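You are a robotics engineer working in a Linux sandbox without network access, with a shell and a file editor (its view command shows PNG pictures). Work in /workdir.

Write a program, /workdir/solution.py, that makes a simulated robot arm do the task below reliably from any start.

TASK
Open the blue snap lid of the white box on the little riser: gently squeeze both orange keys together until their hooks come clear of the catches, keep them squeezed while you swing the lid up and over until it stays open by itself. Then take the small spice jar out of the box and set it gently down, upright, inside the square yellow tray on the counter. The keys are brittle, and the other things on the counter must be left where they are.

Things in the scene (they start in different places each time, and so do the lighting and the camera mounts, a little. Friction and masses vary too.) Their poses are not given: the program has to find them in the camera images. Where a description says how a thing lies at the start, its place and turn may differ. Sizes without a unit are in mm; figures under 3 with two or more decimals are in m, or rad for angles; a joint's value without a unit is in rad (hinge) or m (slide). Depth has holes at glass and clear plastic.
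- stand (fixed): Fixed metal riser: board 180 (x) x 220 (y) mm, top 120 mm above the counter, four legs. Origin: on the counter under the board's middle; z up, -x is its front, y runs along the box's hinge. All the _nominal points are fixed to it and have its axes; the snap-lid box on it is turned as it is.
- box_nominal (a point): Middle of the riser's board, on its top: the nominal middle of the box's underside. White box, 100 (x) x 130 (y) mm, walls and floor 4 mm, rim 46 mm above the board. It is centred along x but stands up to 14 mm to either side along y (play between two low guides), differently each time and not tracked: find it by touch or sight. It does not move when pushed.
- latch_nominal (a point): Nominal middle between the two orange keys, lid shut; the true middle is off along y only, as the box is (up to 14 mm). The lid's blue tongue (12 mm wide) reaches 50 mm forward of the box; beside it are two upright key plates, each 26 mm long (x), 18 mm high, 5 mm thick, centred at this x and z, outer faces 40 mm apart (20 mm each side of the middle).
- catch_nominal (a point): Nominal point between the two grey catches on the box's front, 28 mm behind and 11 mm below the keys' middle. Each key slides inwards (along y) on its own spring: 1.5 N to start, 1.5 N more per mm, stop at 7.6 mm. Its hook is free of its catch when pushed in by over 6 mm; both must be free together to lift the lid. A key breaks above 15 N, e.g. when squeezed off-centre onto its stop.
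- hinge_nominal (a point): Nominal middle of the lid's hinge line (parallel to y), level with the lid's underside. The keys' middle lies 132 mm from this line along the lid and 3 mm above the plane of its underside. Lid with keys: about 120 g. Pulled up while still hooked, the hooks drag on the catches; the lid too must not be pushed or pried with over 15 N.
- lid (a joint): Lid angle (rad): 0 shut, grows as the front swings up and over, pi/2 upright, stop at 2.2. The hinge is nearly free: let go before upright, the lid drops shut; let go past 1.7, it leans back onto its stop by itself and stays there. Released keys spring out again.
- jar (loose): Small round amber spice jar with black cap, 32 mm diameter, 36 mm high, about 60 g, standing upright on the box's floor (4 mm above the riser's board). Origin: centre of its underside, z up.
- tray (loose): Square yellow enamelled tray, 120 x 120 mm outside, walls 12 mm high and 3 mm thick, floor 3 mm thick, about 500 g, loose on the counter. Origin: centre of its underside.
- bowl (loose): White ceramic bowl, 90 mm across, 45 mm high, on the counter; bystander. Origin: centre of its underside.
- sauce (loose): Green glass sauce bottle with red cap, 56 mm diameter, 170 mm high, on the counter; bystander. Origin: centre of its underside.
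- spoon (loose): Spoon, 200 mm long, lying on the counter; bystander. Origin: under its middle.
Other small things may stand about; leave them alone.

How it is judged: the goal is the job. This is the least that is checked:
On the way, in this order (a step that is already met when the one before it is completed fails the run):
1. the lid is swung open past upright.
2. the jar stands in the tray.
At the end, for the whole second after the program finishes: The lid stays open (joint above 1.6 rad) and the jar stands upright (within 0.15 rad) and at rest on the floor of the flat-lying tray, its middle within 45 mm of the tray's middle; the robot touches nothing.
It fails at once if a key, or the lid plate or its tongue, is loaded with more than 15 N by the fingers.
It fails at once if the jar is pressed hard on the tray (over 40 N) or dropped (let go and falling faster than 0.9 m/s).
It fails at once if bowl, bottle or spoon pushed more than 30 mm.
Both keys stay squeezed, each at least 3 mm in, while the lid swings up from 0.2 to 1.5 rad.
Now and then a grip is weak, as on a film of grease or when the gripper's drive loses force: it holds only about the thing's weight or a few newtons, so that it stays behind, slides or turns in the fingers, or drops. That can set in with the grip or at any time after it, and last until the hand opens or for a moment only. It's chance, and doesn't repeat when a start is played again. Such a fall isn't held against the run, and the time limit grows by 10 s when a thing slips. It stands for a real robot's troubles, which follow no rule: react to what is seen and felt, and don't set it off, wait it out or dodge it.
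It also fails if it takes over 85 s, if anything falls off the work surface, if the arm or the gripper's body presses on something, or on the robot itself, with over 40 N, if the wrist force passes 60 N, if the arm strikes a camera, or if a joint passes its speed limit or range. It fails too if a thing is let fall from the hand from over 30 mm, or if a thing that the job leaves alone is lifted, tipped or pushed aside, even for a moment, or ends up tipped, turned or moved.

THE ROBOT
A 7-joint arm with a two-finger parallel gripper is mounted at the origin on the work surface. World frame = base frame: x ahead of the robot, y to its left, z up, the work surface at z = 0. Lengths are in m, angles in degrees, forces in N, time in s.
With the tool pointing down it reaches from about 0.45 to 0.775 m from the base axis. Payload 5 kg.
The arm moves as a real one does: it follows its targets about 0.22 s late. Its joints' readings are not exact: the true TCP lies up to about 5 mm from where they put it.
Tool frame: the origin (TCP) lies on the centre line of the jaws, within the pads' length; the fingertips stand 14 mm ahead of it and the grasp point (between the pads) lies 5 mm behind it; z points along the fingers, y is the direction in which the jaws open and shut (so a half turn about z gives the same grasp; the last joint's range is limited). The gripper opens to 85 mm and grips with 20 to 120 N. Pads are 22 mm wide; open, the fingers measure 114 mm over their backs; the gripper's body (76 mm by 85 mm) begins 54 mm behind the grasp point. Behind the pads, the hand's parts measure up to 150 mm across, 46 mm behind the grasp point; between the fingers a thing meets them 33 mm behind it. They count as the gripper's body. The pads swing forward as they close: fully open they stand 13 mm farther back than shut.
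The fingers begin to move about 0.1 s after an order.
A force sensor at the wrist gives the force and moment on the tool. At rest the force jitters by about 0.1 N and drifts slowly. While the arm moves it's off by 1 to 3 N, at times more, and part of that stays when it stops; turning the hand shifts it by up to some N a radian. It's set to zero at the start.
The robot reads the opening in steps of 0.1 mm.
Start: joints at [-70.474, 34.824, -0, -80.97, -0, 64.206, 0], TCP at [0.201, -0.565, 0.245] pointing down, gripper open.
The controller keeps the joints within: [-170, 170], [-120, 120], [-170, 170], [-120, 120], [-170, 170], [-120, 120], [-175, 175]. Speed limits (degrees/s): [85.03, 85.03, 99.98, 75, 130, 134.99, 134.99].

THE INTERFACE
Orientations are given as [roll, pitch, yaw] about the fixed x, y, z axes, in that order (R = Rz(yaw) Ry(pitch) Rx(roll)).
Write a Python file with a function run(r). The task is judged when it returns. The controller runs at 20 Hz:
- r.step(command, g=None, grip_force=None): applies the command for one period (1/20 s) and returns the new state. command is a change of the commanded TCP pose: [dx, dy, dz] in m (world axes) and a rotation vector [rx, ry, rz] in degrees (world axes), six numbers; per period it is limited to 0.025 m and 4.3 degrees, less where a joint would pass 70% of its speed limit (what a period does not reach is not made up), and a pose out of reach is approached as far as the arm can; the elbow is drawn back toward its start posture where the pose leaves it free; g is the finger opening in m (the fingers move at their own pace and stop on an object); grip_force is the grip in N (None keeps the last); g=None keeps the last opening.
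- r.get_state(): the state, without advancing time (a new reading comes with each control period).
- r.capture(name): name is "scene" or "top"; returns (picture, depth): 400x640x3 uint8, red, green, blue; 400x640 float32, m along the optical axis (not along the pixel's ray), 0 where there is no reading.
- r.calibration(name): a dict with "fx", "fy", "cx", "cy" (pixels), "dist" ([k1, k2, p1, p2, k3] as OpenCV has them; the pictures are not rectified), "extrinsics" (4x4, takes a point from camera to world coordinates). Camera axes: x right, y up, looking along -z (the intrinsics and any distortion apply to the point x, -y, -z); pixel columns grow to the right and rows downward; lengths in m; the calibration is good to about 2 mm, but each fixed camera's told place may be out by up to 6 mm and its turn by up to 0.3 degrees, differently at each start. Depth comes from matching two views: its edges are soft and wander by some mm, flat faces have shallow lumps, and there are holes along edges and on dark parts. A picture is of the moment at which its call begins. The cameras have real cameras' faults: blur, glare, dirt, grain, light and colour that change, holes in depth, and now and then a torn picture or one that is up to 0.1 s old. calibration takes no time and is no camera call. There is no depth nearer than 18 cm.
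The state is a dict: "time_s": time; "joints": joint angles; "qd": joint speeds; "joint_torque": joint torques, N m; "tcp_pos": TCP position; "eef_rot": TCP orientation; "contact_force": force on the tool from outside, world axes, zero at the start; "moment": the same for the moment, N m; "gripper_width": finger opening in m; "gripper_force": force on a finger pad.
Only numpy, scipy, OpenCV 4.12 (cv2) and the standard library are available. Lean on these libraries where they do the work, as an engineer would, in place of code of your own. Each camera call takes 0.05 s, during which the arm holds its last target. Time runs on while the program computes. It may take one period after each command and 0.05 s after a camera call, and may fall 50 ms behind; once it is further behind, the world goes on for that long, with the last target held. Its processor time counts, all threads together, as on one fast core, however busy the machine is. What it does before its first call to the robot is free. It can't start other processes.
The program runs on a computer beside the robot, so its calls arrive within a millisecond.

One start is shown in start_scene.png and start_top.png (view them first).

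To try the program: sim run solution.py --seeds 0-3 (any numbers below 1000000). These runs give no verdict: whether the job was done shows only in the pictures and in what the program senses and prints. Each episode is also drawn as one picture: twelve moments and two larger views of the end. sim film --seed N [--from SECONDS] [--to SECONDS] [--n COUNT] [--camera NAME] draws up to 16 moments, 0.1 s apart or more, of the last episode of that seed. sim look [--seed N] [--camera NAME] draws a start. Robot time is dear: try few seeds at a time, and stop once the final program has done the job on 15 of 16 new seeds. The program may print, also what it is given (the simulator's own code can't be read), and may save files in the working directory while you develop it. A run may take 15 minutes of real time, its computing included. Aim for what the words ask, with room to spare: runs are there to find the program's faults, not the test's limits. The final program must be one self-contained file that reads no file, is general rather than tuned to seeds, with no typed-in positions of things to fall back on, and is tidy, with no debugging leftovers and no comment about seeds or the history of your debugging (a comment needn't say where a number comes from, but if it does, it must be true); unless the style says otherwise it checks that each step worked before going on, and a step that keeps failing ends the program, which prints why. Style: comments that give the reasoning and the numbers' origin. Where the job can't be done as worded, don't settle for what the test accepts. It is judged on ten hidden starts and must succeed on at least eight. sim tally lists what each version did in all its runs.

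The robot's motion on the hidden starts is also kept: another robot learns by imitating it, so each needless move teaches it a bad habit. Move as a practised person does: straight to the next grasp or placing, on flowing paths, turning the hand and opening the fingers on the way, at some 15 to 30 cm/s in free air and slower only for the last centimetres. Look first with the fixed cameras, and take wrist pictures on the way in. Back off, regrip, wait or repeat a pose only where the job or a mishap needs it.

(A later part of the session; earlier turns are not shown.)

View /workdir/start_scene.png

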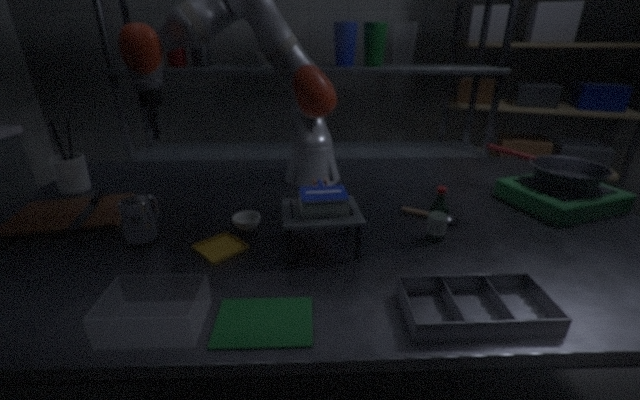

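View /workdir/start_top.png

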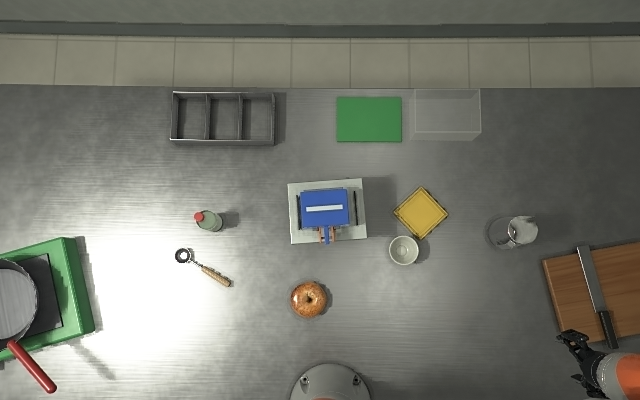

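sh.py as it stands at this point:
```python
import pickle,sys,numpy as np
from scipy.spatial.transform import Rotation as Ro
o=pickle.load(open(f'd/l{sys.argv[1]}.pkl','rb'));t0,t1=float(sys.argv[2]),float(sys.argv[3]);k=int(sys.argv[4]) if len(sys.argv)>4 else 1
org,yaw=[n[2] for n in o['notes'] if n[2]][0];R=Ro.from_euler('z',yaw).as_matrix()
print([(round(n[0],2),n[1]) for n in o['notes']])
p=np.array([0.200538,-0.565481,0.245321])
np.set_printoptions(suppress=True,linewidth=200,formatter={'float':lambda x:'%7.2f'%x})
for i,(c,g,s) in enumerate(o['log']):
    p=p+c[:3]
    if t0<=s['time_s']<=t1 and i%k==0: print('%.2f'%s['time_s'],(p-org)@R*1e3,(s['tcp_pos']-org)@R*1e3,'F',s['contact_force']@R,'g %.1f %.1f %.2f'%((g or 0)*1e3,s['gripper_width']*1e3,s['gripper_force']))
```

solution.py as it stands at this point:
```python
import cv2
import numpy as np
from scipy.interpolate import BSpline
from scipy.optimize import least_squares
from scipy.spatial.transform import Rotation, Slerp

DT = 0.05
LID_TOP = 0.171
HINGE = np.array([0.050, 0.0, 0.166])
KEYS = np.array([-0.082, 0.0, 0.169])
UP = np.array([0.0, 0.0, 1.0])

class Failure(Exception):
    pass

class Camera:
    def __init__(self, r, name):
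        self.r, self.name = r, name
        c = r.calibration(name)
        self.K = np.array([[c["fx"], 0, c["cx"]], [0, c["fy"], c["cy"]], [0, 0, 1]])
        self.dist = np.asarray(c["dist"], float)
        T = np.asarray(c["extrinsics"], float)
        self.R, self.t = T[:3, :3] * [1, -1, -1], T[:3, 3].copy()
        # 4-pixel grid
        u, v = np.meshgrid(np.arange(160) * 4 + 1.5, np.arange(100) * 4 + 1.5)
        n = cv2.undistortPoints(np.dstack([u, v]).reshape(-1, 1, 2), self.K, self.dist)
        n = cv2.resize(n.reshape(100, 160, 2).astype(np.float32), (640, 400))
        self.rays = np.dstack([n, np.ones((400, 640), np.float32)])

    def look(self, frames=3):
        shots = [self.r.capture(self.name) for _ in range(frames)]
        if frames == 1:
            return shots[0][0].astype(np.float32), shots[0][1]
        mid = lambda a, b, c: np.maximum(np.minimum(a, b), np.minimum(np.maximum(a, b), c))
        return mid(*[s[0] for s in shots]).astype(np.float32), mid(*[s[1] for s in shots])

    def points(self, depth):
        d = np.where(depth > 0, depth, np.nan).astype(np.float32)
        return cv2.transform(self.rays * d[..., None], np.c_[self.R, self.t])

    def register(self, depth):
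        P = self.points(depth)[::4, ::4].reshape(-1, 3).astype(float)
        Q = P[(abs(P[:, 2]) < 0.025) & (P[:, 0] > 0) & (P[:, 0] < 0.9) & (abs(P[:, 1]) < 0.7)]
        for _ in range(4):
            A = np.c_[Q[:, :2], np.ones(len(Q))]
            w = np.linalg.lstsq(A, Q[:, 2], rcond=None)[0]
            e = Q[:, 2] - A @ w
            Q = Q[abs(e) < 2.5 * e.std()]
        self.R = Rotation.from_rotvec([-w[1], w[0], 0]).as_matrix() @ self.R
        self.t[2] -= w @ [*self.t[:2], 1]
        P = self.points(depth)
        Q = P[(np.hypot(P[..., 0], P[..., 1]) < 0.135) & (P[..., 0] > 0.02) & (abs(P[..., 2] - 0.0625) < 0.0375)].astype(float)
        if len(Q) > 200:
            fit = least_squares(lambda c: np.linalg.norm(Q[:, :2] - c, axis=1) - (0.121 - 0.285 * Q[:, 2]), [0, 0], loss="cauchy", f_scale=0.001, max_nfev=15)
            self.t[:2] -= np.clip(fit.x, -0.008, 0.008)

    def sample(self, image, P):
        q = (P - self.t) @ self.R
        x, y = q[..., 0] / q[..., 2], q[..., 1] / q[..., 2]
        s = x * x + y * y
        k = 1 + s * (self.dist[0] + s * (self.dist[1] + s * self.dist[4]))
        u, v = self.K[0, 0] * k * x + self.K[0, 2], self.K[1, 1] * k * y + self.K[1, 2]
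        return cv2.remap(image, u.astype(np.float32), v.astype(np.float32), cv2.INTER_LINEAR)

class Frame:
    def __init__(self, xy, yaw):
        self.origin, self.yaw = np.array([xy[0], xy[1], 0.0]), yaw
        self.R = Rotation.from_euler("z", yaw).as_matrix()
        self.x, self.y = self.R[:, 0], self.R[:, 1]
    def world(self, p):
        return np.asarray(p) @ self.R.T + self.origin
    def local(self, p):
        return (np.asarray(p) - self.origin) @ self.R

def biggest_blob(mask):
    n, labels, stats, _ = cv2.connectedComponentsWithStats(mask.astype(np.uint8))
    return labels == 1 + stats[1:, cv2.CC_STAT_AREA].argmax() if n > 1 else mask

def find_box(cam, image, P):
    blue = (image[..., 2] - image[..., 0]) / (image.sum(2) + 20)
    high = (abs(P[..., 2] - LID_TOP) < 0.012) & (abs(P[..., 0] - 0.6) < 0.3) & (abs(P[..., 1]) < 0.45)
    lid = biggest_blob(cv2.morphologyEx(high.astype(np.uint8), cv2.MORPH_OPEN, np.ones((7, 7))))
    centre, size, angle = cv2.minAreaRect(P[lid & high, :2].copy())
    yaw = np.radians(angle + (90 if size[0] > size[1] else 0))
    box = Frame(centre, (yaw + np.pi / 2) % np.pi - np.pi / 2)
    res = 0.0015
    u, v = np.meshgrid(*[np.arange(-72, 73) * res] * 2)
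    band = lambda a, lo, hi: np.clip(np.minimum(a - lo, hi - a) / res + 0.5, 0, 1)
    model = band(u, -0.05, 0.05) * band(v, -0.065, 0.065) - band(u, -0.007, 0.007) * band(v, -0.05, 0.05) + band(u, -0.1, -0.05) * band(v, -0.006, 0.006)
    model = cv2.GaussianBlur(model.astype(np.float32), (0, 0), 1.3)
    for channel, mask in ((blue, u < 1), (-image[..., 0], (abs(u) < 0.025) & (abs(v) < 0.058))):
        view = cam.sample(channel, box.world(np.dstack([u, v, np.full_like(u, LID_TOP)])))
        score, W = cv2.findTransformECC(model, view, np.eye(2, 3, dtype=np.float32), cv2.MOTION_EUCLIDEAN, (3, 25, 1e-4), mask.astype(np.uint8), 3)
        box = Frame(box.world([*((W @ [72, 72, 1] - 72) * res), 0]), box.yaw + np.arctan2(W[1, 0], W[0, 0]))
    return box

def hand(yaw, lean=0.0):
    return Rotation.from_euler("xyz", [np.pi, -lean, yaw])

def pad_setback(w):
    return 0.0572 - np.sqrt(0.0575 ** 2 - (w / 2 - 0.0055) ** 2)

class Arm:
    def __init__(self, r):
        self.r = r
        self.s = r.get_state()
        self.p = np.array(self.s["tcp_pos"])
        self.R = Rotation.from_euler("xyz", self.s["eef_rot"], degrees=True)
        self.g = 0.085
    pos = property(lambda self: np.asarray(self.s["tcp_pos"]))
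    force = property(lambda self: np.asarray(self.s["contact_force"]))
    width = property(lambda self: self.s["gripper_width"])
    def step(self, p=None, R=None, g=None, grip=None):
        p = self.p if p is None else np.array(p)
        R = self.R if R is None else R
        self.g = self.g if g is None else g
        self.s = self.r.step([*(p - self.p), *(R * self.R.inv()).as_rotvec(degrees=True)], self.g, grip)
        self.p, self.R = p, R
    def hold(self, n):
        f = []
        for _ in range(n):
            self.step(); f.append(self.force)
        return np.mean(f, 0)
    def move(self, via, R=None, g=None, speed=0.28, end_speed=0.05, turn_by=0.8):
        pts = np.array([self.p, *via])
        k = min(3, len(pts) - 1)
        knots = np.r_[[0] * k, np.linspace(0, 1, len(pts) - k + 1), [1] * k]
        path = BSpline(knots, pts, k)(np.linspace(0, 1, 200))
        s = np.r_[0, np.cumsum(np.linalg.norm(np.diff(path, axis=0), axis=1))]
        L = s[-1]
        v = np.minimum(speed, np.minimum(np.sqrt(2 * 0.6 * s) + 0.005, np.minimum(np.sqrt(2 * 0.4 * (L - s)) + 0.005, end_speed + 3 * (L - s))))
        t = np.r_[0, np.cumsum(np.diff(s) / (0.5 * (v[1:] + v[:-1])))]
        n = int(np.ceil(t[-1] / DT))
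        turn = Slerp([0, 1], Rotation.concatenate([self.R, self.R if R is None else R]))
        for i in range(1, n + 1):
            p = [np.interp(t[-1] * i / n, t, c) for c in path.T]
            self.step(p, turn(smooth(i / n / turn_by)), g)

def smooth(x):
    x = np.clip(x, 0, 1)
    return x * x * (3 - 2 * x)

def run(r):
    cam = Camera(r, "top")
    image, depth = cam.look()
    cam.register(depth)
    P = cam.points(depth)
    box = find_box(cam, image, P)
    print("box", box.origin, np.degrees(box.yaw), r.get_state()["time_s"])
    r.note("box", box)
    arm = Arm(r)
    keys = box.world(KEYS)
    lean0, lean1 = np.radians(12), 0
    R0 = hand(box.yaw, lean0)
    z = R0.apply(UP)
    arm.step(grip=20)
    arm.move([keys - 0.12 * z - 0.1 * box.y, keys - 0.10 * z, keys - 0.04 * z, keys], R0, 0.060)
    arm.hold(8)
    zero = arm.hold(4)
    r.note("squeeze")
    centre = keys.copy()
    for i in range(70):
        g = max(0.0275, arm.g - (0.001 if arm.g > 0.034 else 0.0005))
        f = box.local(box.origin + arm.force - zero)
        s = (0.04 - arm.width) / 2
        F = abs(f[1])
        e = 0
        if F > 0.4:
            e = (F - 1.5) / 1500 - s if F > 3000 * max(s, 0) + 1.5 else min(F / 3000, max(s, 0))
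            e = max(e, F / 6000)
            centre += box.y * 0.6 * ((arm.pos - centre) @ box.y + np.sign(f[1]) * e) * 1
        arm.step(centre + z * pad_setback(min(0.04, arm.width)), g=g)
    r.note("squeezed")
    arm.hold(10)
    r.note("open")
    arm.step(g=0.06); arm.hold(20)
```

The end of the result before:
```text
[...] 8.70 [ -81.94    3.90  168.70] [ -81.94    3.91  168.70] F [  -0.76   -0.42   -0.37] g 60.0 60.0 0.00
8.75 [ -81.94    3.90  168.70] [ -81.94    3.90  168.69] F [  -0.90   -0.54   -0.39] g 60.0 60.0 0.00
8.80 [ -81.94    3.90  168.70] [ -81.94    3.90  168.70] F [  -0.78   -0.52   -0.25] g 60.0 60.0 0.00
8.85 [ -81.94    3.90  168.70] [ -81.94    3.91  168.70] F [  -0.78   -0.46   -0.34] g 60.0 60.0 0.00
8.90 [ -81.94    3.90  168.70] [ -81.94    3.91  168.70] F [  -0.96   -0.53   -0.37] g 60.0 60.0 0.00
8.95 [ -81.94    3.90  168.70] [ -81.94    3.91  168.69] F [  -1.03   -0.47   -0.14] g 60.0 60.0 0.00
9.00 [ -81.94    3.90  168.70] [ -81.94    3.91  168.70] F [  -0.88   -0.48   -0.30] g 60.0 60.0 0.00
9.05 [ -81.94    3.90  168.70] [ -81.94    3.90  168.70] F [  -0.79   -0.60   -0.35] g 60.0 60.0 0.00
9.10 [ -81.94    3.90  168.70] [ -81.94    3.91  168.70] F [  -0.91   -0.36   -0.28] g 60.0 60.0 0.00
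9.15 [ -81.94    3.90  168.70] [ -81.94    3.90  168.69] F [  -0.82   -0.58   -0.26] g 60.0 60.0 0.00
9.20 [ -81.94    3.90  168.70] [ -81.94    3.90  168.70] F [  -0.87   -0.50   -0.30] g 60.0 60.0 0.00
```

```bash
cd /workdir; python3 - <<'E'
s=open('solution.py').read()
s=s.replace("g = max(0.0275, arm.g - (0.001 if arm.g > 0.034 else 0.0005))","g = arm.g - (0.001 if arm.g > 0.034 else 0.0005 if arm.g>.027 else .0002)\n        if arm.s['gripper_force']>13.3: break")
s=s.replace("range(70)","range(100)").replace("pad_setback(min(0.04, arm.width))","pad_setback(min(0.04, g-0.002))")
open('solution.py','w').write(s)
E
./go 1 | tee out; python3 sh.py $(grep -oP 'log \K\d+' out) 4.5 9 | cut -c1-130
```

```text
seed 1: ran (10.75 s)
  peaks (forces smoothed over 0.04 s; joint_speed as a share of its limit): {'wrist_N': 4.7, 'joint_speed': 0.41}
  printed:
    box [0.62920062 0.18120562 0.        ] 35.37133575166173 0.15
    log 38065 t 9.45
seed 1 drawn, picture: /workdir/pics/film_9_1.png
1 run
[(0.15, 'box'), (4.5, 'squeeze'), (7.9, 'squeezed'), (8.4, 'open')]
4.50 [ -82.00   -0.00  169.00] [ -82.02    0.00  169.04] F [   0.77    1.28    0.24] g 60.0 60.0 0.00
4.55 [ -81.68   -0.00  167.48] [ -82.02    0.00  169.02] F [   0.65    1.29   -0.01] g 59.0 60.0 0.00
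4.60 [ -81.68   -0.00  167.48] [ -81.98   -0.00  168.93] F [   0.70    1.10    0.27] g 58.0 60.0 0.00
4.65 [ -81.68   -0.00  167.48] [ -81.91   -0.00  168.62] F [   0.53    0.94    0.24] g 57.0 59.0 0.00
4.70 [ -81.68   -0.00  167.48] [ -81.85   -0.00  168.27] F [   0.47    1.16   -0.12] g 56.0 58.1 0.00
4.75 [ -81.68   -0.00  167.48] [ -81.80    0.01  168.00] F [   0.89    1.37    0.08] g 55.0 57.0 0.00
4.80 [ -81.68   -0.00  167.48] [ -81.76    0.01  167.81] F [   0.95    1.36    0.18] g 54.0 56.0 0.00
4.85 [ -81.68   -0.00  167.48] [ -81.73    0.01  167.69] F [   0.92    1.20    0.17] g 53.0 55.1 0.00
4.90 [ -81.68   -0.00  167.48] [ -81.72    0.01  167.61] F [   0.68    1.27    0.35] g 52.0 54.1 0.00
4.95 [ -81.68   -0.00  167.48] [ -81.70    0.01  167.55] F [   0.66    1.08    0.28] g 51.0 53.0 0.00
5.00 [ -81.68   -0.00  167.48] [ -81.69    0.01  167.52] F [   0.56    1.11    0.22] g 50.0 52.0 0.00
5.05 [ -81.68   -0.00  167.48] [ -81.69    0.00  167.50] F [   0.66    1.22    0.31] g 49.0 51.1 0.00
5.10 [ -81.68   -0.00  167.48] [ -81.69    0.00  167.49] F [   0.79    1.34    0.03] g 48.0 50.0 0.00
5.15 [ -81.68   -0.00  167.48] [ -81.68    0.01  167.48] F [   0.70    1.22    0.46] g 47.0 49.0 0.00
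5.20 [ -81.68   -0.00  167.48] [ -81.68    0.00  167.48] F [   0.76    1.23    0.20] g 46.0 48.0 0.00
5.25 [ -81.68   -0.00  167.48] [ -81.68   -0.01  167.47] F [   0.30    0.69    0.42] g 45.0 47.1 0.27
5.30 [ -81.68   -0.07  167.48] [ -81.71   -0.10  167.49] F [  -0.49   -0.81    1.64] g 44.0 46.1 0.91
5.35 [ -81.68   -2.17  167.48] [ -81.71   -0.18  167.51] F [  -0.71   -1.21    2.10] g 43.0 45.0 1.17
5.40 [ -81.68   -2.89  167.48] [ -81.70   -0.35  167.54] F [  -0.96   -1.36    2.59] g 42.0 44.0 1.38
5.45 [ -81.70   -3.06  167.60] [ -81.70   -0.85  167.55] F [  -0.87   -1.58    2.51] g 41.0 43.1 1.36
5.50 [ -81.73   -3.22  167.72] [ -81.67   -1.50  167.57] F [  -0.52   -1.64    2.52] g 40.0 42.1 1.27
5.55 [ -81.75   -3.41  167.84] [ -81.66   -2.08  167.61] F [  -0.02   -1.50    2.51] g 39.0 41.0 1.22
5.60 [ -81.78   -3.45  167.95] [ -81.67   -2.54  167.67] F [  -0.23   -1.15    2.44] g 38.0 40.1 1.24
5.65 [ -81.80   -3.31  168.06] [ -81.69   -2.91  167.75] F [  -0.41   -1.36    2.48] g 37.0 39.1 1.44
5.70 [ -81.82   -3.35  168.16] [ -81.73   -3.11  167.83] F [  -0.73    0.18    3.12] g 36.0 38.1 2.60
5.75 [ -81.84   -3.43  168.25] [ -81.77   -3.22  167.92] F [  -0.87    0.58    3.49] g 35.0 37.1 3.24
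5.80 [ -81.86   -3.45  168.35] [ -81.79   -3.30  168.02] F [  -1.27    0.59    3.80] g 34.0 36.1 3.89
5.85 [ -81.87   -3.51  168.39] [ -81.82   -3.36  168.12] F [  -1.50    0.78    3.86] g 33.5 35.1 4.53
5.90 [ -81.88   -3.53  168.44] [ -81.85   -3.42  168.21] F [  -1.69    1.01    4.08] g 33.0 34.1 5.18
5.95 [ -81.89   -3.53  168.48] [ -81.87   -3.46  168.29] F [  -1.58    1.24    3.45] g 32.5 33.6 5.51
6.00 [ -81.90   -3.53  168.52] [ -81.89   -3.50  168.35] F [  -1.87    1.23    3.54] g 32.0 33.2 5.83
6.05 [ -81.91   -3.53  168.56] [ -81.90   -3.52  168.41] F [  -1.34    1.29    3.25] g 31.5 32.7 6.15
6.10 [ -81.92   -3.53  168.60] [ -81.92   -3.54  168.46] F [  -1.48    1.38    3.37] g 31.0 32.2 6.47
6.15 [ -81.92   -3.53  168.64] [ -81.93   -3.54  168.51] F [  -1.48    1.38    3.17] g 30.5 31.7 6.80
6.20 [ -81.93   -3.53  168.68] [ -81.95   -3.55  168.55] F [  -1.50    1.49    3.30] g 30.0 31.2 7.12
6.25 [ -81.94   -3.53  168.71] [ -81.95   -3.56  168.59] F [  -1.49    1.51    3.21] g 29.5 30.7 7.44
6.30 [ -81.95   -3.53  168.75] [ -81.96   -3.56  168.63] F [  -1.57    1.36    3.04] g 29.0 30.1 7.77
6.35 [ -81.95   -3.53  168.78] [ -81.97   -3.56  168.67] F [  -1.71    1.36    2.95] g 28.5 29.6 8.09
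6.40 [ -81.96   -3.53  168.81] [ -81.98   -3.56  168.71] F [  -1.71    1.46    3.28] g 28.0 29.2 8.42
6.45 [ -81.97   -3.53  168.84] [ -81.99   -3.56  168.75] F [  -1.66    1.42    3.12] g 27.5 28.7 8.74
6.50 [ -81.97   -3.53  168.88] [ -82.00   -3.56  168.78] F [  -1.68    1.40    3.27] g 27.0 28.2 9.06
6.55 [ -81.98   -3.53  168.89] [ -82.00   -3.56  168.81] F [  -1.50    1.45    3.21] g 26.8 27.7 9.39
6.60 [ -81.98   -3.53  168.90] [ -82.01   -3.56  168.85] F [  -1.49    1.46    3.23] g 26.6 27.2 9.71
6.65 [ -81.98   -3.53  168.91] [ -82.02   -3.56  168.87] F [  -1.54    1.50    3.09] g 26.4 27.0 9.84
6.70 [ -81.98   -3.53  168.92] [ -82.02   -3.56  168.89] F [  -1.56    1.39    2.99] g 26.2 26.9 9.97
6.75 [ -81.99   -3.53  168.93] [ -82.03   -3.56  168.91] F [  -1.38    1.48    3.00] g 26.0 26.6 10.10
6.80 [ -81.99   -3.53  168.94] [ -82.03   -3.56  168.93] F [  -1.49    1.48    2.75] g 25.8 26.4 10.23
6.85 [ -81.99   -3.53  168.96] [ -82.04   -3.56  168.94] F [  -1.44    1.44    2.93] g 25.6 26.3 10.36
6.90 [ -81.99   -3.53  168.97] [ -82.04   -3.56  168.95] F [  -1.53    1.46    2.87] g 25.4 26.0 10.49
6.95 [ -82.00   -3.53  168.98] [ -82.05   -3.56  168.96] F [  -1.41    1.48    2.81] g 25.2 25.8 10.62
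7.00 [ -82.00   -3.53  168.99] [ -82.05   -3.55  168.97] F [  -1.46    1.47    2.88] g 25.0 25.7 10.75
7.05 [ -82.00   -3.53  169.00] [ -82.06   -3.56  168.98] F [  -1.55    1.26    2.81] g 24.8 25.4 10.88
7.10 [ -82.00   -3.53  169.01] [ -82.06   -3.56  168.99] F [  -1.60    1.32    2.90] g 24.6 25.3 11.01
7.15 [ -82.00   -3.53  169.02] [ -82.06   -3.56  169.00] F [  -1.58    1.36    3.02] g 24.4 25.0 11.14
7.20 [ -82.01   -3.53  169.03] [ -82.07   -3.55  169.01] F [  -1.74    1.34    2.96] g 24.2 24.8 11.27
7.25 [ -82.01   -3.53  169.04] [ -82.07   -3.56  169.02] F [  -1.77    1.48    3.00] g 24.0 24.7 11.40
7.30 [ -82.01   -3.53  169.05] [ -82.08   -3.55  169.03] F [  -1.79    1.39    2.85] g 23.8 24.4 11.53
7.35 [ -82.01   -3.53  169.05] [ -82.08   -3.55  169.04] F [  -1.92    1.30    2.97] g 23.6 24.2 11.66
7.40 [ -82.01   -3.53  169.06] [ -82.08   -3.55  169.05] F [  -1.71    1.28    3.03] g 23.4 24.1 11.79
7.45 [ -82.02   -3.53  169.07] [ -82.09   -3.55  169.06] F [  -1.76    1.30    3.04] g 23.2 23.8 11.92
7.50 [ -82.02   -3.53  169.08] [ -82.09   -3.55  169.07] F [  -1.86    1.50    3.25] g 23.0 23.7 12.05
7.55 [ -82.02   -3.53  169.09] [ -82.09   -3.56  169.08] F [  -1.91    1.38    3.07] g 22.8 23.5 12.18
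7.60 [ -82.02   -3.53  169.10] [ -82.10   -3.55  169.08] F [  -1.86    1.42    3.17] g 22.6 23.2 12.31
7.65 [ -82.02   -3.53  169.11] [ -82.10   -3.55  169.10] F [  -1.95    1.35    3.13] g 22.4 23.1 12.44
7.70 [ -82.02   -3.53  169.11] [ -82.11   -3.55  169.10] F [  -1.99    1.26    3.20] g 22.2 22.9 12.56
7.75 [ -82.03   -3.53  169.12] [ -82.11   -3.55  169.11] F [  -2.12    1.25    3.28] g 22.0 22.6 12.69
7.80 [ -82.03   -3.53  169.13] [ -82.11   -3.55  169.12] F [  -2.15    1.43    3.50] g 21.8 22.5 12.82
7.85 [ -82.03   -3.53  169.14] [ -82.12   -3.54  169.12] F [  -2.08    1.70    3.27] g 21.6 22.3 13.10
7.90 [ -82.03   -3.53  169.14] [ -82.13   -3.54  169.13] F [  -2.23    1.52    3.33] g 21.4 22.1 13.93
7.95 [ -82.03   -3.53  169.14] [ -82.14   -3.54  169.13] F [  -2.37    1.47    3.39] g 21.4 21.9 14.77
8.00 [ -82.03   -3.53  169.14] [ -82.15   -3.54  169.14] F [  -2.45    1.56    3.65] g 21.4 21.8 15.61
8.05 [ -82.03   -3.53  169.14] [ -82.15   -3.54  169.14] F [  -2.37    1.60    3.42] g 21.4 21.8 15.63
8.10 [ -82.03   -3.53  169.14] [ -82.15   -3.54  169.15] F [  -2.45    1.44    3.42] g 21.4 21.8 15.63
8.15 [ -82.03   -3.53  169.14] [ -82.15   -3.54  169.15] F [  -2.41    1.53    3.42] g 21.4 21.8 15.63
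8.20 [ -82.03   -3.53  169.14] [ -82.15   -3.54  169.15] F [  -2.29    1.48    3.27] g 21.4 21.8 15.62
8.25 [ -82.03   -3.53  169.14] [ -82.15   -3.54  169.15] F [  -2.47    1.38    3.28] g 21.4 21.8 15.62
8.30 [ -82.03   -3.53  169.14] [ -82.15   -3.54  169.15] F [  -2.40    1.43    3.30] g 21.4 21.8 15.62
8.35 [ -82.03   -3.53  169.14] [ -82.15   -3.54  169.15] F [  -2.42    1.43    3.33] g 21.4 21.8 15.62
8.40 [ -82.03   -3.53  169.14] [ -82.15   -3.54  169.15] F [  -2.31    1.40    3.34] g 21.4 21.8 15.62
8.45 [ -82.03   -3.53  169.14] [ -82.16   -3.54  169.15] F [  -2.29    1.49    3.22] g 60.0 21.8 15.62
8.50 [ -82.03   -3.53  169.14] [ -82.15   -3.54  169.15] F [  -2.18    1.37    3.34] g 60.0 21.8 15.62
8.55 [ -82.03   -3.53  169.14] [ -82.07   -3.55  169.16] F [   1.77    1.36   -0.53] g 60.0 27.7 9.38
8.60 [ -82.03   -3.53  169.14] [ -81.92   -3.55  169.18] F [   4.18    1.42   -0.88] g 60.0 35.1 4.52
8.65 [ -82.03   -3.53  169.14] [ -81.90   -3.54  169.19] F [   0.61    1.29    0.27] g 60.0 42.5 0.00
8.70 [ -82.03   -3.53  169.14] [ -82.01   -3.53  169.15] F [   0.48    1.33    0.37] g 60.0 49.9 0.00
8.75 [ -82.03   -3.53  169.14] [ -82.03   -3.52  169.14] F [   0.61    1.19    0.40] g 60.0 57.4 0.00
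8.80 [ -82.03   -3.53  169.14] [ -82.03   -3.53  169.14] F [   0.53    1.33    0.08] g 60.0 59.9 0.00
8.85 [ -82.03   -3.53  169.14] [ -82.03   -3.53  169.14] F [   0.70    1.29    0.19] g 60.0 60.0 0.00
8.90 [ -82.03   -3.53  169.14] [ -82.03   -3.53  169.14] F [   0.69    1.28    0.47] g 60.0 60.0 0.00
8.95 [ -82.03   -3.53  169.14] [ -82.03   -3.53  169.14] F [   0.65    1.24    0.28] g 60.0 60.0 0.00
9.00 [ -82.03   -3.53  169.14] [ -82.03   -3.53  169.14] F [   0.61    1.19    0.41] g 60.0 60.0 0.00
```

```bash
cd /workdir; python3 - <<'E'
s=open('solution.py').read()
s=s[:s.index("def run(r):")]
s=s.replace('''    width = property''','''    pad_force = property(lambda self: self.s["gripper_force"])
    width = property''')
s+='''
def wrist_reach(p, R):
    return np.linalg.norm(p - 0.2855 * R.apply(UP) - [0, 0, 0.36])

OPEN = 1.95
TURN = 0.35

def swing_pose(box, lean, a):
    p = box.world(HINGE + Rotation.from_euler("y", a).apply(KEYS - HINGE))
    return p, hand(box.yaw, lean - TURN * (1 - np.exp(-a / TURN)))

def best_lean(box):
    def margin(lean):
        return min(wrist_reach(*swing_pose(box, lean, 0)) - 0.41, 0.81 - wrist_reach(*swing_pose(box, lean, OPEN)))
    return max(np.radians(np.arange(-15, 31)), key=margin)

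def off_centre(f, width):
    s = max(0.020 - width / 2, -0.02)
    F = abs(f)
    if F > 2600 * max(s, 0) + 1.3:
        e = max((F - 1.3) / 1300 - s, 0)
    else:
        e = min(F / 2600, max(s, F / 1300))
    return np.sign(f) * e

def dead(x, band):
    return x - np.clip(x, -band, band)

def squeeze(arm, box, keys):
    z = arm.R.apply(UP)
    zero = arm.hold(3)
    shift = np.zeros(3)
    good = 0
    for i in range(120):
        f = (arm.force - zero) @ box.R
        if arm.pad_force > 0.3:
            want = (arm.pos - keys) @ box.y + off_centre(f[1], arm.width)
            shift[1] += 0.6 * (want - shift[1])
            shift[::2] += 1.2e-5 * dead(f[::2], 0.3)
        goal = arm.width - 0.0003 - (11.7 - arm.pad_force) / 645
        rate = 0.001 if arm.pad_force < 9 else 0.0006
        if abs(f[1]) > 3.5:
            rate = 0
        g = np.clip(goal, arm.g - rate, arm.g + rate)
        w = min(g - 0.002, 0.044)
        arm.step(keys + box.R @ shift + z * (pad_setback(w) - 1.5e-5 * (44 - w * 1000)), g=g)
        good = good + 1 if arm.pad_force > 11.4 and abs(f[1]) < 0.6 else 0
        if good >= 2:
            return zero
    raise Failure("squeeze")

def swing(arm, box, lean, zero):
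    p0, R0 = swing_pose(box, lean, 0)
    shift = arm.p - p0
    g0 = arm.g
    n = 64
    for i in range(1, n + 7):
        a = OPEN * smooth(i / n)
        p, R = swing_pose(box, lean, a)
        f = arm.force - zero
        radial = p - box.world(HINGE); radial /= np.linalg.norm(radial)
        shift += box.y * 0.05 * (f @ box.y) / 2600 + radial * 1.5e-5 * dead(f @ radial, 1.5)
        arm.step(p + shift, R, g0 + 0.004 * smooth((a - 0.15) / 0.2))

def run(r):
    cam = Camera(r, "top")
    image, depth = cam.look()
    cam.register(depth)
    P = cam.points(depth)
    box = find_box(cam, image, P)
    lean = best_lean(box)
    print("box", box.origin, np.degrees(box.yaw), np.degrees(lean))
    r.note("box", box)
    arm = Arm(r)
    keys, R0 = swing_pose(box, lean, 0)
    z = R0.apply(UP)
    arm.step(grip=20)
    arm.move([keys - 0.12 * z - 0.1 * box.y, keys - 0.10 * z, keys - 0.04 * z, keys + z * pad_setback(0.044)], R0, 0.058)
    arm.hold(6)
    r.note("squeeze")
    zero = squeeze(arm, box, keys)
    r.note("swing")
    swing(arm, box, lean, zero)
    r.note("open")
    r.capture("top");r.capture("scene")
    arm.step(g=0.058); arm.hold(6)
    side = np.cross(box.origin, UP); side /= np.linalg.norm(side)
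    arm.move([arm.p + 0.04 * UP, box.origin + 0.33 * UP + 0.10 * side], hand(box.yaw))
    arm.hold(5)
    r.capture("top")
    arm.move([box.origin + 0.31 * UP + 0.17 * side])
    arm.hold(5)
    r.capture("top");r.capture("scene")
'''
open('solution.py','w').write(s)
E
./go 2-3 | tee out; for k in $(grep -oP 'log \K\d+' out); do python3 sh.py $k 4.2 11 2| cut -c1-130; done
```

```text
seed 2: ran (11.65 s)
  peaks (forces smoothed over 0.04 s; joint_speed as a share of its limit): {'wrist_N': 27.53, 'joint_speed': 0.49}
  printed:
    Traceback (most recent call last):
      File "/workdir/dev.py", line 251, in run
        try: _run(w)
             ~~~~^^^
      File "/workdir/dev.py", line 224, in run
        zero = squeeze(arm, box, keys)
      File "/workdir/dev.py", line 193, in squeeze
        raise Failure("squeeze")
    program.Failure: squeeze
    box [0.63234558 0.12370226 0.        ] -16.451660621235092 25.0
    log 37847 t 10.35
seed 3: ran (13.6 s)
  peaks (forces smoothed over 0.04 s; joint_speed as a share of its limit): {'wrist_N': 7.64, 'joint_speed': 0.5}
  printed:
    box [0.63891205 0.00389819 0.        ] 1.2356679636718388 22.0
    log 40738 t 12.3
seed 2 drawn, picture: /workdir/pics/film_11_2.png
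seed 3 drawn, picture: /workdir/pics/film_11_3.png
2 run
[(0.15, 'box'), (4.2, 'squeeze')]
4.20 [ -81.11    0.00  167.08] [ -48.58   -8.11  185.58] F [  -0.23   -0.01    0.27] g 58.0 58.0 0.00
4.30 [ -81.11    0.00  167.08] [ -48.32   -8.10  185.06] F [   0.16    0.02    0.25] g 58.0 58.0 0.00
4.40 [ -81.11    0.00  167.08] [ -48.21   -8.09  184.85] F [   0.11    0.28    0.26] g 57.0 58.0 0.00
4.50 [ -81.11    0.00  167.08] [ -48.17   -8.09  184.77] F [   0.12    0.47    0.51] g 55.0 57.0 0.00
4.60 [ -81.11    0.00  167.08] [ -48.15   -8.09  184.75] F [   0.18    0.27    0.47] g 53.0 55.1 0.00
4.70 [ -81.11   -4.59  167.09] [ -48.13   -7.87  184.81] F [  -1.17    2.20    2.53] g 51.0 53.0 1.13
4.80 [ -81.13   -0.63  167.15] [ -48.11   -8.55  184.95] F [  -2.03    4.68    4.71] g 50.0 51.1 2.47
4.90 [ -81.19   -0.65  167.27] [ -48.10   -8.83  185.06] F [  -2.92    4.87    5.67] g 50.0 50.1 3.12
5.00 [ -81.25   -1.41  167.39] [ -48.13   -8.62  185.09] F [  -2.30    3.30    5.19] g 50.0 50.1 2.83
5.10 [ -81.30   -2.02  167.50] [ -48.17   -8.70  185.15] F [  -1.49    3.83    4.09] g 48.0 50.1 2.20
5.20 [ -81.34   -1.62  167.59] [ -48.21   -8.86  185.34] F [  -2.93    5.54    5.98] g 48.0 48.2 3.30
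5.30 [ -81.39   -1.83  167.72] [ -48.25   -9.06  185.43] F [  -1.95    4.82    4.64] g 48.0 48.0 2.45
5.40 [ -81.43   -2.46  167.81] [ -48.30   -9.25  185.50] F [  -1.35    3.81    3.88] g 48.0 48.0 1.90
5.50 [ -81.45   -3.59  167.89] [ -48.35   -9.69  185.55] F [  -1.25    2.86    2.99] g 47.0 48.0 1.47
5.60 [ -81.54   -4.75  168.09] [ -48.39  -10.35  185.64] F [  -1.75    3.89    3.59] g 45.0 47.1 1.82
5.70 [ -81.58   -5.01  168.17] [ -48.43  -11.07  185.83] F [  -2.23    4.95    5.12] g 45.0 45.1 2.60
5.80 [ -81.62   -6.52  168.27] [ -48.48  -11.93  185.93] F [  -1.31    3.41    3.72] g 45.0 45.0 1.80
5.90 [ -81.78   -8.20  168.62] [ -48.55  -12.95  186.00] F [  -1.09    2.62    2.73] g 43.0 45.0 1.29
6.00 [ -81.93   -9.65  168.94] [ -48.63  -14.23  186.21] F [  -1.38    3.28    3.10] g 41.0 43.1 1.58
6.10 [ -82.07  -11.74  169.25] [ -48.75  -15.72  186.48] F [  -1.39    3.31    2.55] g 39.0 41.0 1.88
6.20 [ -82.15   -9.21  169.39] [ -48.85  -16.15  186.97] F [  -0.38   21.05   -0.82] g 38.0 39.2 10.20
6.30 [ -82.16   -0.74  169.37] [ -48.92  -15.78  187.42] F [   0.48   21.08   -0.82] g 38.0 38.2 11.27
6.40 [ -82.15   -5.59  169.36] [ -49.04  -13.96  187.20] F [  -0.36   -0.55   -0.13] g 38.0 38.0 0.00
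6.50 [ -82.25   -5.59  169.58] [ -49.16  -12.75  187.02] F [  -0.34   -0.02   -0.03] g 36.0 38.0 0.13
6.60 [ -82.35   -9.79  169.78] [ -49.19  -13.03  187.14] F [  -0.77    0.56    0.62] g 34.0 36.1 0.45
6.70 [ -82.41  -10.78  169.87] [ -49.24  -13.41  187.50] F [  -1.14   17.61   -1.00] g 33.0 34.1 8.58
6.80 [ -82.44   -0.86  169.85] [ -49.23  -13.92  188.03] F [  -1.68   29.19   -0.80] g 33.0 33.3 14.81
6.90 [ -82.47    0.69  169.84] [ -49.32  -12.43  187.96] F [  -0.07   10.87   -0.53] g 33.0 33.2 5.69
7.00 [ -82.51   -4.87  169.93] [ -49.45  -10.63  187.55] F [   0.05    1.36    0.09] g 32.0 33.0 0.00
7.10 [ -82.59   -4.87  170.10] [ -49.49  -11.25  187.53] F [  -0.61    3.09    0.04] g 30.0 32.1 1.68
7.20 [ -82.64   -7.87  170.17] [ -49.51  -11.20  187.86] F [  -1.41   14.85   -0.51] g 29.0 30.1 7.17
7.30 [ -82.68   -2.86  170.16] [ -49.51  -11.64  188.25] F [  -2.18   25.87   -0.46] g 29.0 29.3 13.04
7.40 [ -82.73    0.70  170.15] [ -49.57  -11.08  188.34] F [  -1.38   18.64   -0.44] g 29.0 29.2 9.38
7.50 [ -82.74   -4.53  170.14] [ -49.66   -9.87  188.04] F [   0.77    4.63   -0.81] g 29.0 29.0 2.03
7.60 [ -82.73   -7.58  170.12] [ -49.65  -10.19  187.95] F [   0.67    9.05   -0.72] g 29.0 29.0 4.36
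7.70 [ -82.72   -5.74  170.10] [ -49.60  -11.17  188.20] F [  -0.69   21.37   -1.08] g 29.0 29.0 10.66
7.80 [ -82.74   -0.92  170.08] [ -49.59  -11.32  188.36] F [  -0.92   22.88   -0.83] g 29.0 29.0 11.59
7.90 [ -82.75   -2.57  170.06] [ -49.65  -10.41  188.18] F [   0.12   10.91   -0.97] g 29.0 29.0 5.55
8.00 [ -82.74   -6.39  170.04] [ -49.67  -10.07  187.95] F [   1.36    7.31   -0.83] g 29.0 29.0 3.54
8.10 [ -82.72   -6.38  170.02] [ -49.63  -10.80  188.05] F [   0.24   16.56   -0.31] g 29.0 29.0 8.27
8.20 [ -82.72   -3.14  170.02] [ -49.60  -11.29  188.22] F [  -0.67   22.71   -0.48] g 29.0 29.0 11.38
8.30 [ -82.73   -1.33  170.00] [ -49.63  -10.88  188.20] F [  -0.40   17.21   -0.54] g 29.0 29.0 8.55
8.40 [ -82.73   -4.77  169.99] [ -49.67  -10.19  187.97] F [   0.91    8.71   -0.81] g 29.0 29.0 4.11
8.50 [ -82.72   -6.44  169.97] [ -49.65  -10.48  187.93] F [   0.77   12.53   -0.98] g 29.0 29.0 6.17
8.60 [ -82.71   -5.07  169.95] [ -49.61  -11.08  188.08] F [  -0.41   20.00   -0.88] g 29.0 29.0 10.09
8.70 [ -82.72   -2.12  169.93] [ -49.60  -11.12  188.15] F [  -0.50   20.27   -0.73] g 29.0 29.0 10.29
8.80 [ -82.72   -3.53  169.92] [ -49.65  -10.54  188.02] F [   0.34   12.56   -0.79] g 29.0 29.0 6.32
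8.90 [ -82.72   -5.77  169.90] [ -49.65  -10.38  187.88] F [   0.81   11.34   -0.98] g 29.0 29.0 5.53
9.00 [ -82.71   -5.53  169.88] [ -49.62  -10.86  187.94] F [  -0.17   17.22   -0.79] g 29.0 29.0 8.59
9.10 [ -82.71   -3.47  169.86] [ -49.60  -11.11  188.04] F [  -0.53   20.45   -0.79] g 29.0 29.0 10.22
9.20 [ -82.72   -2.76  169.84] [ -49.63  -10.81  188.00] F [  -0.23   16.42   -0.81] g 29.0 29.0 8.20
9.30 [ -82.72   -4.89  169.83] [ -49.65  -10.46  187.85] F [   0.36   11.68   -0.95] g 29.0 29.0 5.78
9.40 [ -82.72   -5.57  169.81] [ -49.63  -10.69  187.84] F [  -0.03   15.10   -0.77] g 29.0 29.0 7.47
9.50 [ -82.72   -4.46  169.79] [ -49.61  -11.02  187.92] F [  -0.48   19.13   -0.84] g 29.0 29.0 9.60
9.60 [ -82.73   -3.01  169.77] [ -49.61  -10.95  187.94] F [  -0.41   18.00   -0.69] g 29.0 29.0 9.17
9.70 [ -82.73   -4.49  169.76] [ -49.65  -10.62  187.83] F [   0.03   13.67   -0.58] g 29.0 29.0 6.82
9.80 [ -82.73   -5.31  169.75] [ -49.64  -10.65  187.78] F [   0.16   14.53   -0.64] g 29.0 29.0 7.25
9.90 [ -82.73   -4.95  169.74] [ -49.62  -10.93  187.83] F [  -0.44   18.01   -0.79] g 29.0 29.0 9.01
10.00 [ -82.73   -3.45  169.72] [ -49.62  -10.99  187.87] F [  -0.59   18.76   -0.71] g 29.0 29.0 9.43
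10.10 [ -82.74   -3.77  169.70] [ -49.64  -10.73  187.82] F [  -0.15   15.38   -0.95] g 29.0 29.0 7.67
10.20 [ -82.74   -4.98  169.68] [ -49.65  -10.60  187.74] F [   0.14   13.76   -0.78] g 29.0 29.0 6.87
10.30 [ -82.74   -5.13  169.66] [ -49.64  -10.81  187.75] F [  -0.01   16.39   -1.05] g 29.0 29.0 8.23
[(0.15, 'box'), (3.7, 'squeeze'), (5.75, 'swing'), (9.25, 'open')]
4.20 [ -81.21    0.00  167.04] [ -81.21    0.00  167.04] F [  -0.44   -0.03   -0.32] g 51.0 53.0 0.00
4.30 [ -81.21    0.00  167.04] [ -81.21   -0.00  167.04] F [  -0.51    0.16   -0.25] g 49.0 51.1 0.00
4.40 [ -81.21    0.00  167.04] [ -81.20   -0.00  167.04] F [  -0.50    0.12   -0.25] g 47.0 49.0 0.00
4.50 [ -81.27    0.00  167.19] [ -81.21    0.00  167.04] F [  -0.64    0.06   -0.43] g 45.0 47.1 0.00
4.60 [ -81.38    0.00  167.47] [ -81.23    0.00  167.08] F [  -0.49   -0.10   -0.27] g 43.0 45.0 0.00
4.70 [ -81.49    0.00  167.74] [ -81.33   -0.09  167.23] F [  -0.78   -1.57    0.18] g 41.0 43.1 0.89
4.80 [ -81.59   -1.66  168.00] [ -81.44   -0.25  167.46] F [  -1.17   -2.51    0.07] g 39.0 41.0 1.41
4.90 [ -81.70   -1.66  168.25] [ -81.54   -0.92  167.71] F [  -1.26   -3.09    0.21] g 37.0 39.1 1.62
5.00 [ -81.80   -1.89  168.47] [ -81.65   -1.39  167.95] F [  -1.18   -1.44   -0.59] g 35.0 37.1 3.21
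5.10 [ -81.88   -1.98  168.67] [ -81.76   -1.67  168.18] F [  -0.67   -0.94   -0.59] g 33.0 35.1 4.48
5.20 [ -81.96   -2.02  168.85] [ -81.85   -1.84  168.39] F [  -0.50   -0.45   -1.30] g 31.0 33.2 5.76
5.30 [ -82.02   -2.01  169.00] [ -81.94   -1.95  168.59] F [  -0.51   -0.04   -1.49] g 29.0 31.2 7.05
5.40 [ -82.08   -1.97  169.14] [ -82.02   -2.00  168.76] F [  -0.45    0.01   -1.18] g 27.0 29.2 8.33
5.50 [ -82.14   -2.00  169.26] [ -82.09   -2.00  168.92] F [  -0.54   -0.01   -1.43] g 25.0 27.2 9.62
5.60 [ -82.17   -2.05  169.32] [ -82.15   -2.00  169.05] F [  -0.47   -0.07   -1.33] g 23.8 25.3 10.90
5.70 [ -82.17   -2.02  169.31] [ -82.19   -2.01  169.16] F [  -0.40    0.13   -1.39] g 23.8 24.1 11.68
5.80 [ -82.16   -2.00  169.49] [ -82.20   -2.02  169.23] F [   0.07    0.07   -1.53] g 23.7 24.0 11.72
5.90 [ -82.12   -1.99  170.94] [ -82.23   -2.01  169.31] F [  -0.25    0.22   -1.67] g 23.7 24.0 11.72
6.00 [ -81.99   -1.99  173.77] [ -82.23   -2.02  169.92] F [  -0.42    0.07   -1.78] g 23.7 24.0 11.72
6.10 [ -81.69   -1.99  177.85] [ -82.19   -2.05  171.46] F [  -0.65   -0.09   -1.65] g 23.7 24.0 11.73
6.20 [ -81.13   -1.99  183.10] [ -82.07   -2.11  174.11] F [  -2.35   -0.41   -1.40] g 23.7 24.0 11.74
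6.30 [ -80.19   -2.00  189.39] [ -81.81   -2.18  177.90] F [  -4.10    0.08   -1.49] g 23.7 24.0 11.77
6.40 [ -78.76   -1.98  196.60] [ -81.30   -2.26  182.81] F [  -5.62    0.69   -2.27] g 24.6 24.0 11.79
6.50 [ -76.73   -1.97  204.59] [ -80.39   -2.26  188.81] F [  -8.01    0.31   -0.96] g 26.4 24.6 11.42
6.60 [ -73.97   -1.96  213.21] [ -78.89   -2.32  195.84] F [  -7.80    0.21    0.43] g 27.7 26.4 10.27
6.70 [ -70.32   -1.95  222.26] [ -76.73   -2.30  203.72] F [  -7.06    0.38   -0.37] g 27.7 27.7 9.36
6.80 [ -65.68   -1.94  231.53] [ -73.83   -2.26  212.24] F [  -5.80   -0.48   -0.62] g 27.7 27.8 9.32
6.90 [ -60.00   -1.96  240.82] [ -70.07   -2.23  221.21] F [  -4.59   -0.52   -0.74] g 27.7 27.8 9.32
7.00 [ -53.28   -1.98  249.91] [ -65.37   -2.21  230.41] F [  -3.48   -0.92   -0.23] g 27.7 27.8 9.31
7.10 [ -45.57   -2.02  258.62] [ -59.70   -2.20  239.63] F [  -2.89   -0.80   -0.57] g 27.7 27.8 9.31
7.20 [ -36.92   -2.05  266.76] [ -53.04   -2.21  248.67] F [  -2.91   -1.23   -0.35] g 27.7 27.8 9.31
7.30 [ -27.46   -2.10  274.16] [ -45.42   -2.23  257.35] F [  -2.85   -1.25   -0.67] g 27.7 27.8 9.32
7.40 [ -17.33   -2.15  280.70] [ -36.89   -2.26  265.47] F [  -2.73   -1.22   -0.54] g 27.7 27.8 9.31
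7.50 [  -6.68   -2.20  286.27] [ -27.55   -2.30  272.85] F [  -1.05   -1.46   -0.64] g 27.7 27.8 9.31
7.60 [   4.29   -2.26  290.80] [ -17.55   -2.35  279.46] F [  -1.90   -1.67   -0.36] g 27.7 27.8 9.31
7.70 [  15.40   -2.33  294.27] [  -7.06   -2.41  285.09] F [  -1.69   -1.95   -0.86] g 27.7 27.8 9.30
7.80 [  26.45   -2.40  296.68] [   3.77   -2.47  289.71] F [  -1.71   -2.71   -0.72] g 27.7 27.8 9.30
7.90 [  37.24   -2.50  298.11] [  14.73   -2.54  293.28] F [  -1.83   -2.04   -0.40] g 27.7 27.8 9.30
8.00 [  47.59   -2.57  298.64] [  25.64   -2.63  295.81] F [  -1.60   -1.73   -1.48] g 27.7 27.8 9.29
8.10 [  57.34   -2.65  298.39] [  36.31   -2.71  297.37] F [  -1.00   -1.82   -1.81] g 27.7 27.8 9.29
8.20 [  66.34   -2.72  297.52] [  46.55   -2.79  298.01] F [  -1.68   -2.16   -2.41] g 27.7 27.8 9.29
8.30 [  74.48   -2.79  296.17] [  56.21   -2.87  297.90] F [  -1.65   -1.66   -1.81] g 27.7 27.8 9.28
8.40 [  81.64   -2.86  294.55] [  65.14   -2.94  297.14] F [  -1.61   -2.70   -2.47] g 27.7 27.8 9.28
8.50 [  87.76   -2.95  292.81] [  73.22   -3.01  295.91] F [  -1.49   -1.95   -3.03] g 27.7 27.8 9.28
8.60 [  92.76   -3.03  291.13] [  80.35   -3.08  294.39] F [  -1.43   -1.66   -3.03] g 27.7 27.8 9.28
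8.70 [  96.60   -3.10  289.69] [  86.49   -3.15  292.81] F [  -1.57   -1.71   -2.39] g 27.7 27.8 9.29
8.80 [  99.22   -3.16  288.63] [  91.49   -3.21  291.19] F [  -1.89   -1.67   -2.62] g 27.7 27.8 9.29
8.90 [ 100.55   -3.23  288.04] [  95.34   -3.27  289.80] F [  -1.73   -1.93   -3.05] g 27.7 27.8 9.29
9.00 [ 100.71   -3.30  287.93] [  97.98   -3.32  288.75] F [  -1.27   -1.90   -2.94] g 27.7 27.8 9.29
9.10 [ 100.69   -3.36  287.90] [  99.43   -3.37  288.15] F [  -1.63   -1.40   -2.85] g 27.7 27.8 9.29
9.20 [ 100.68   -3.43  287.87] [ 100.07   -3.43  287.88] F [  -2.10   -1.55   -3.02] g 27.7 27.8 9.29
9.40 [ 100.67   -3.46  287.85] [ 100.43   -3.52  287.70] F [  -2.27   -1.31   -2.47] g 58.0 27.8 9.29
9.50 [ 100.67   -3.46  287.85] [ 100.30   -3.54  287.48] F [  -3.85   -1.50   -8.97] g 58.0 33.8 5.35
9.60 [ 100.67   -3.46  287.85] [ 100.62   -3.49  287.73] F [  -0.53   -0.14    0.17] g 58.0 48.5 0.00
9.70 [ 100.67   -3.46  287.85] [ 100.67   -3.46  287.85] F [  -0.70   -0.12   -0.28] g 58.0 58.0 0.00
9.80 [ 100.39   -3.72  291.92] [ 100.63   -3.46  287.91] F [  -0.44   -0.13   -0.50] g 58.0 58.0 0.00
9.90 [  97.30   -6.64  301.13] [ 100.49   -3.57  289.35] F [  -0.26   -0.12   -0.79] g 58.0 58.0 0.00
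10.00 [  88.25  -15.19  311.14] [  99.21   -4.77  294.13] F [   0.28    0.55   -1.37] g 58.0 58.0 0.00
10.10 [  73.46  -29.16  319.05] [  94.74   -8.96  301.73] F [   1.02    1.22   -0.59] g 58.0 58.0 0.00
10.20 [  55.08  -46.52  324.40] [  85.76  -17.75  310.10] F [   0.30    1.04    0.05] g 58.0 58.0 0.00
10.30 [  38.64  -62.03  327.20] [  72.29  -30.93  317.44] F [  -0.39   -0.27    0.62] g 58.0 58.0 0.00
10.40 [  25.48  -74.46  328.62] [  56.78  -45.95  322.78] F [  -0.49    0.41   -0.30] g 58.0 58.0 0.00
10.50 [  15.62  -83.77  329.33] [  41.80  -60.16  326.12] F [  -1.62   -0.51    0.69] g 58.0 58.0 0.00
10.60 [   8.24  -90.74  329.70] [  28.93  -72.13  328.01] F [  -0.87   -0.91   -0.23] g 58.0 58.0 0.00
10.70 [   2.72  -95.96  329.89] [  18.60  -81.64  329.02] F [  -0.46   -0.66   -0.40] g 58.0 58.0 0.00
10.80 [  -0.78  -99.26  329.98] [  10.61  -88.97  329.56] F [  -0.98   -0.22   -0.20] g 58.0 58.0 0.00
10.90 [  -1.55  -99.99  330.00] [   4.75  -94.35  329.84] F [  -1.02   -0.71   -0.45] g 58.0 58.0 0.00
11.00 [  -1.55  -99.99  330.00] [   1.22  -97.57  329.97] F [  -0.28   -0.58   -0.44] g 58.0 58.0 0.00
```

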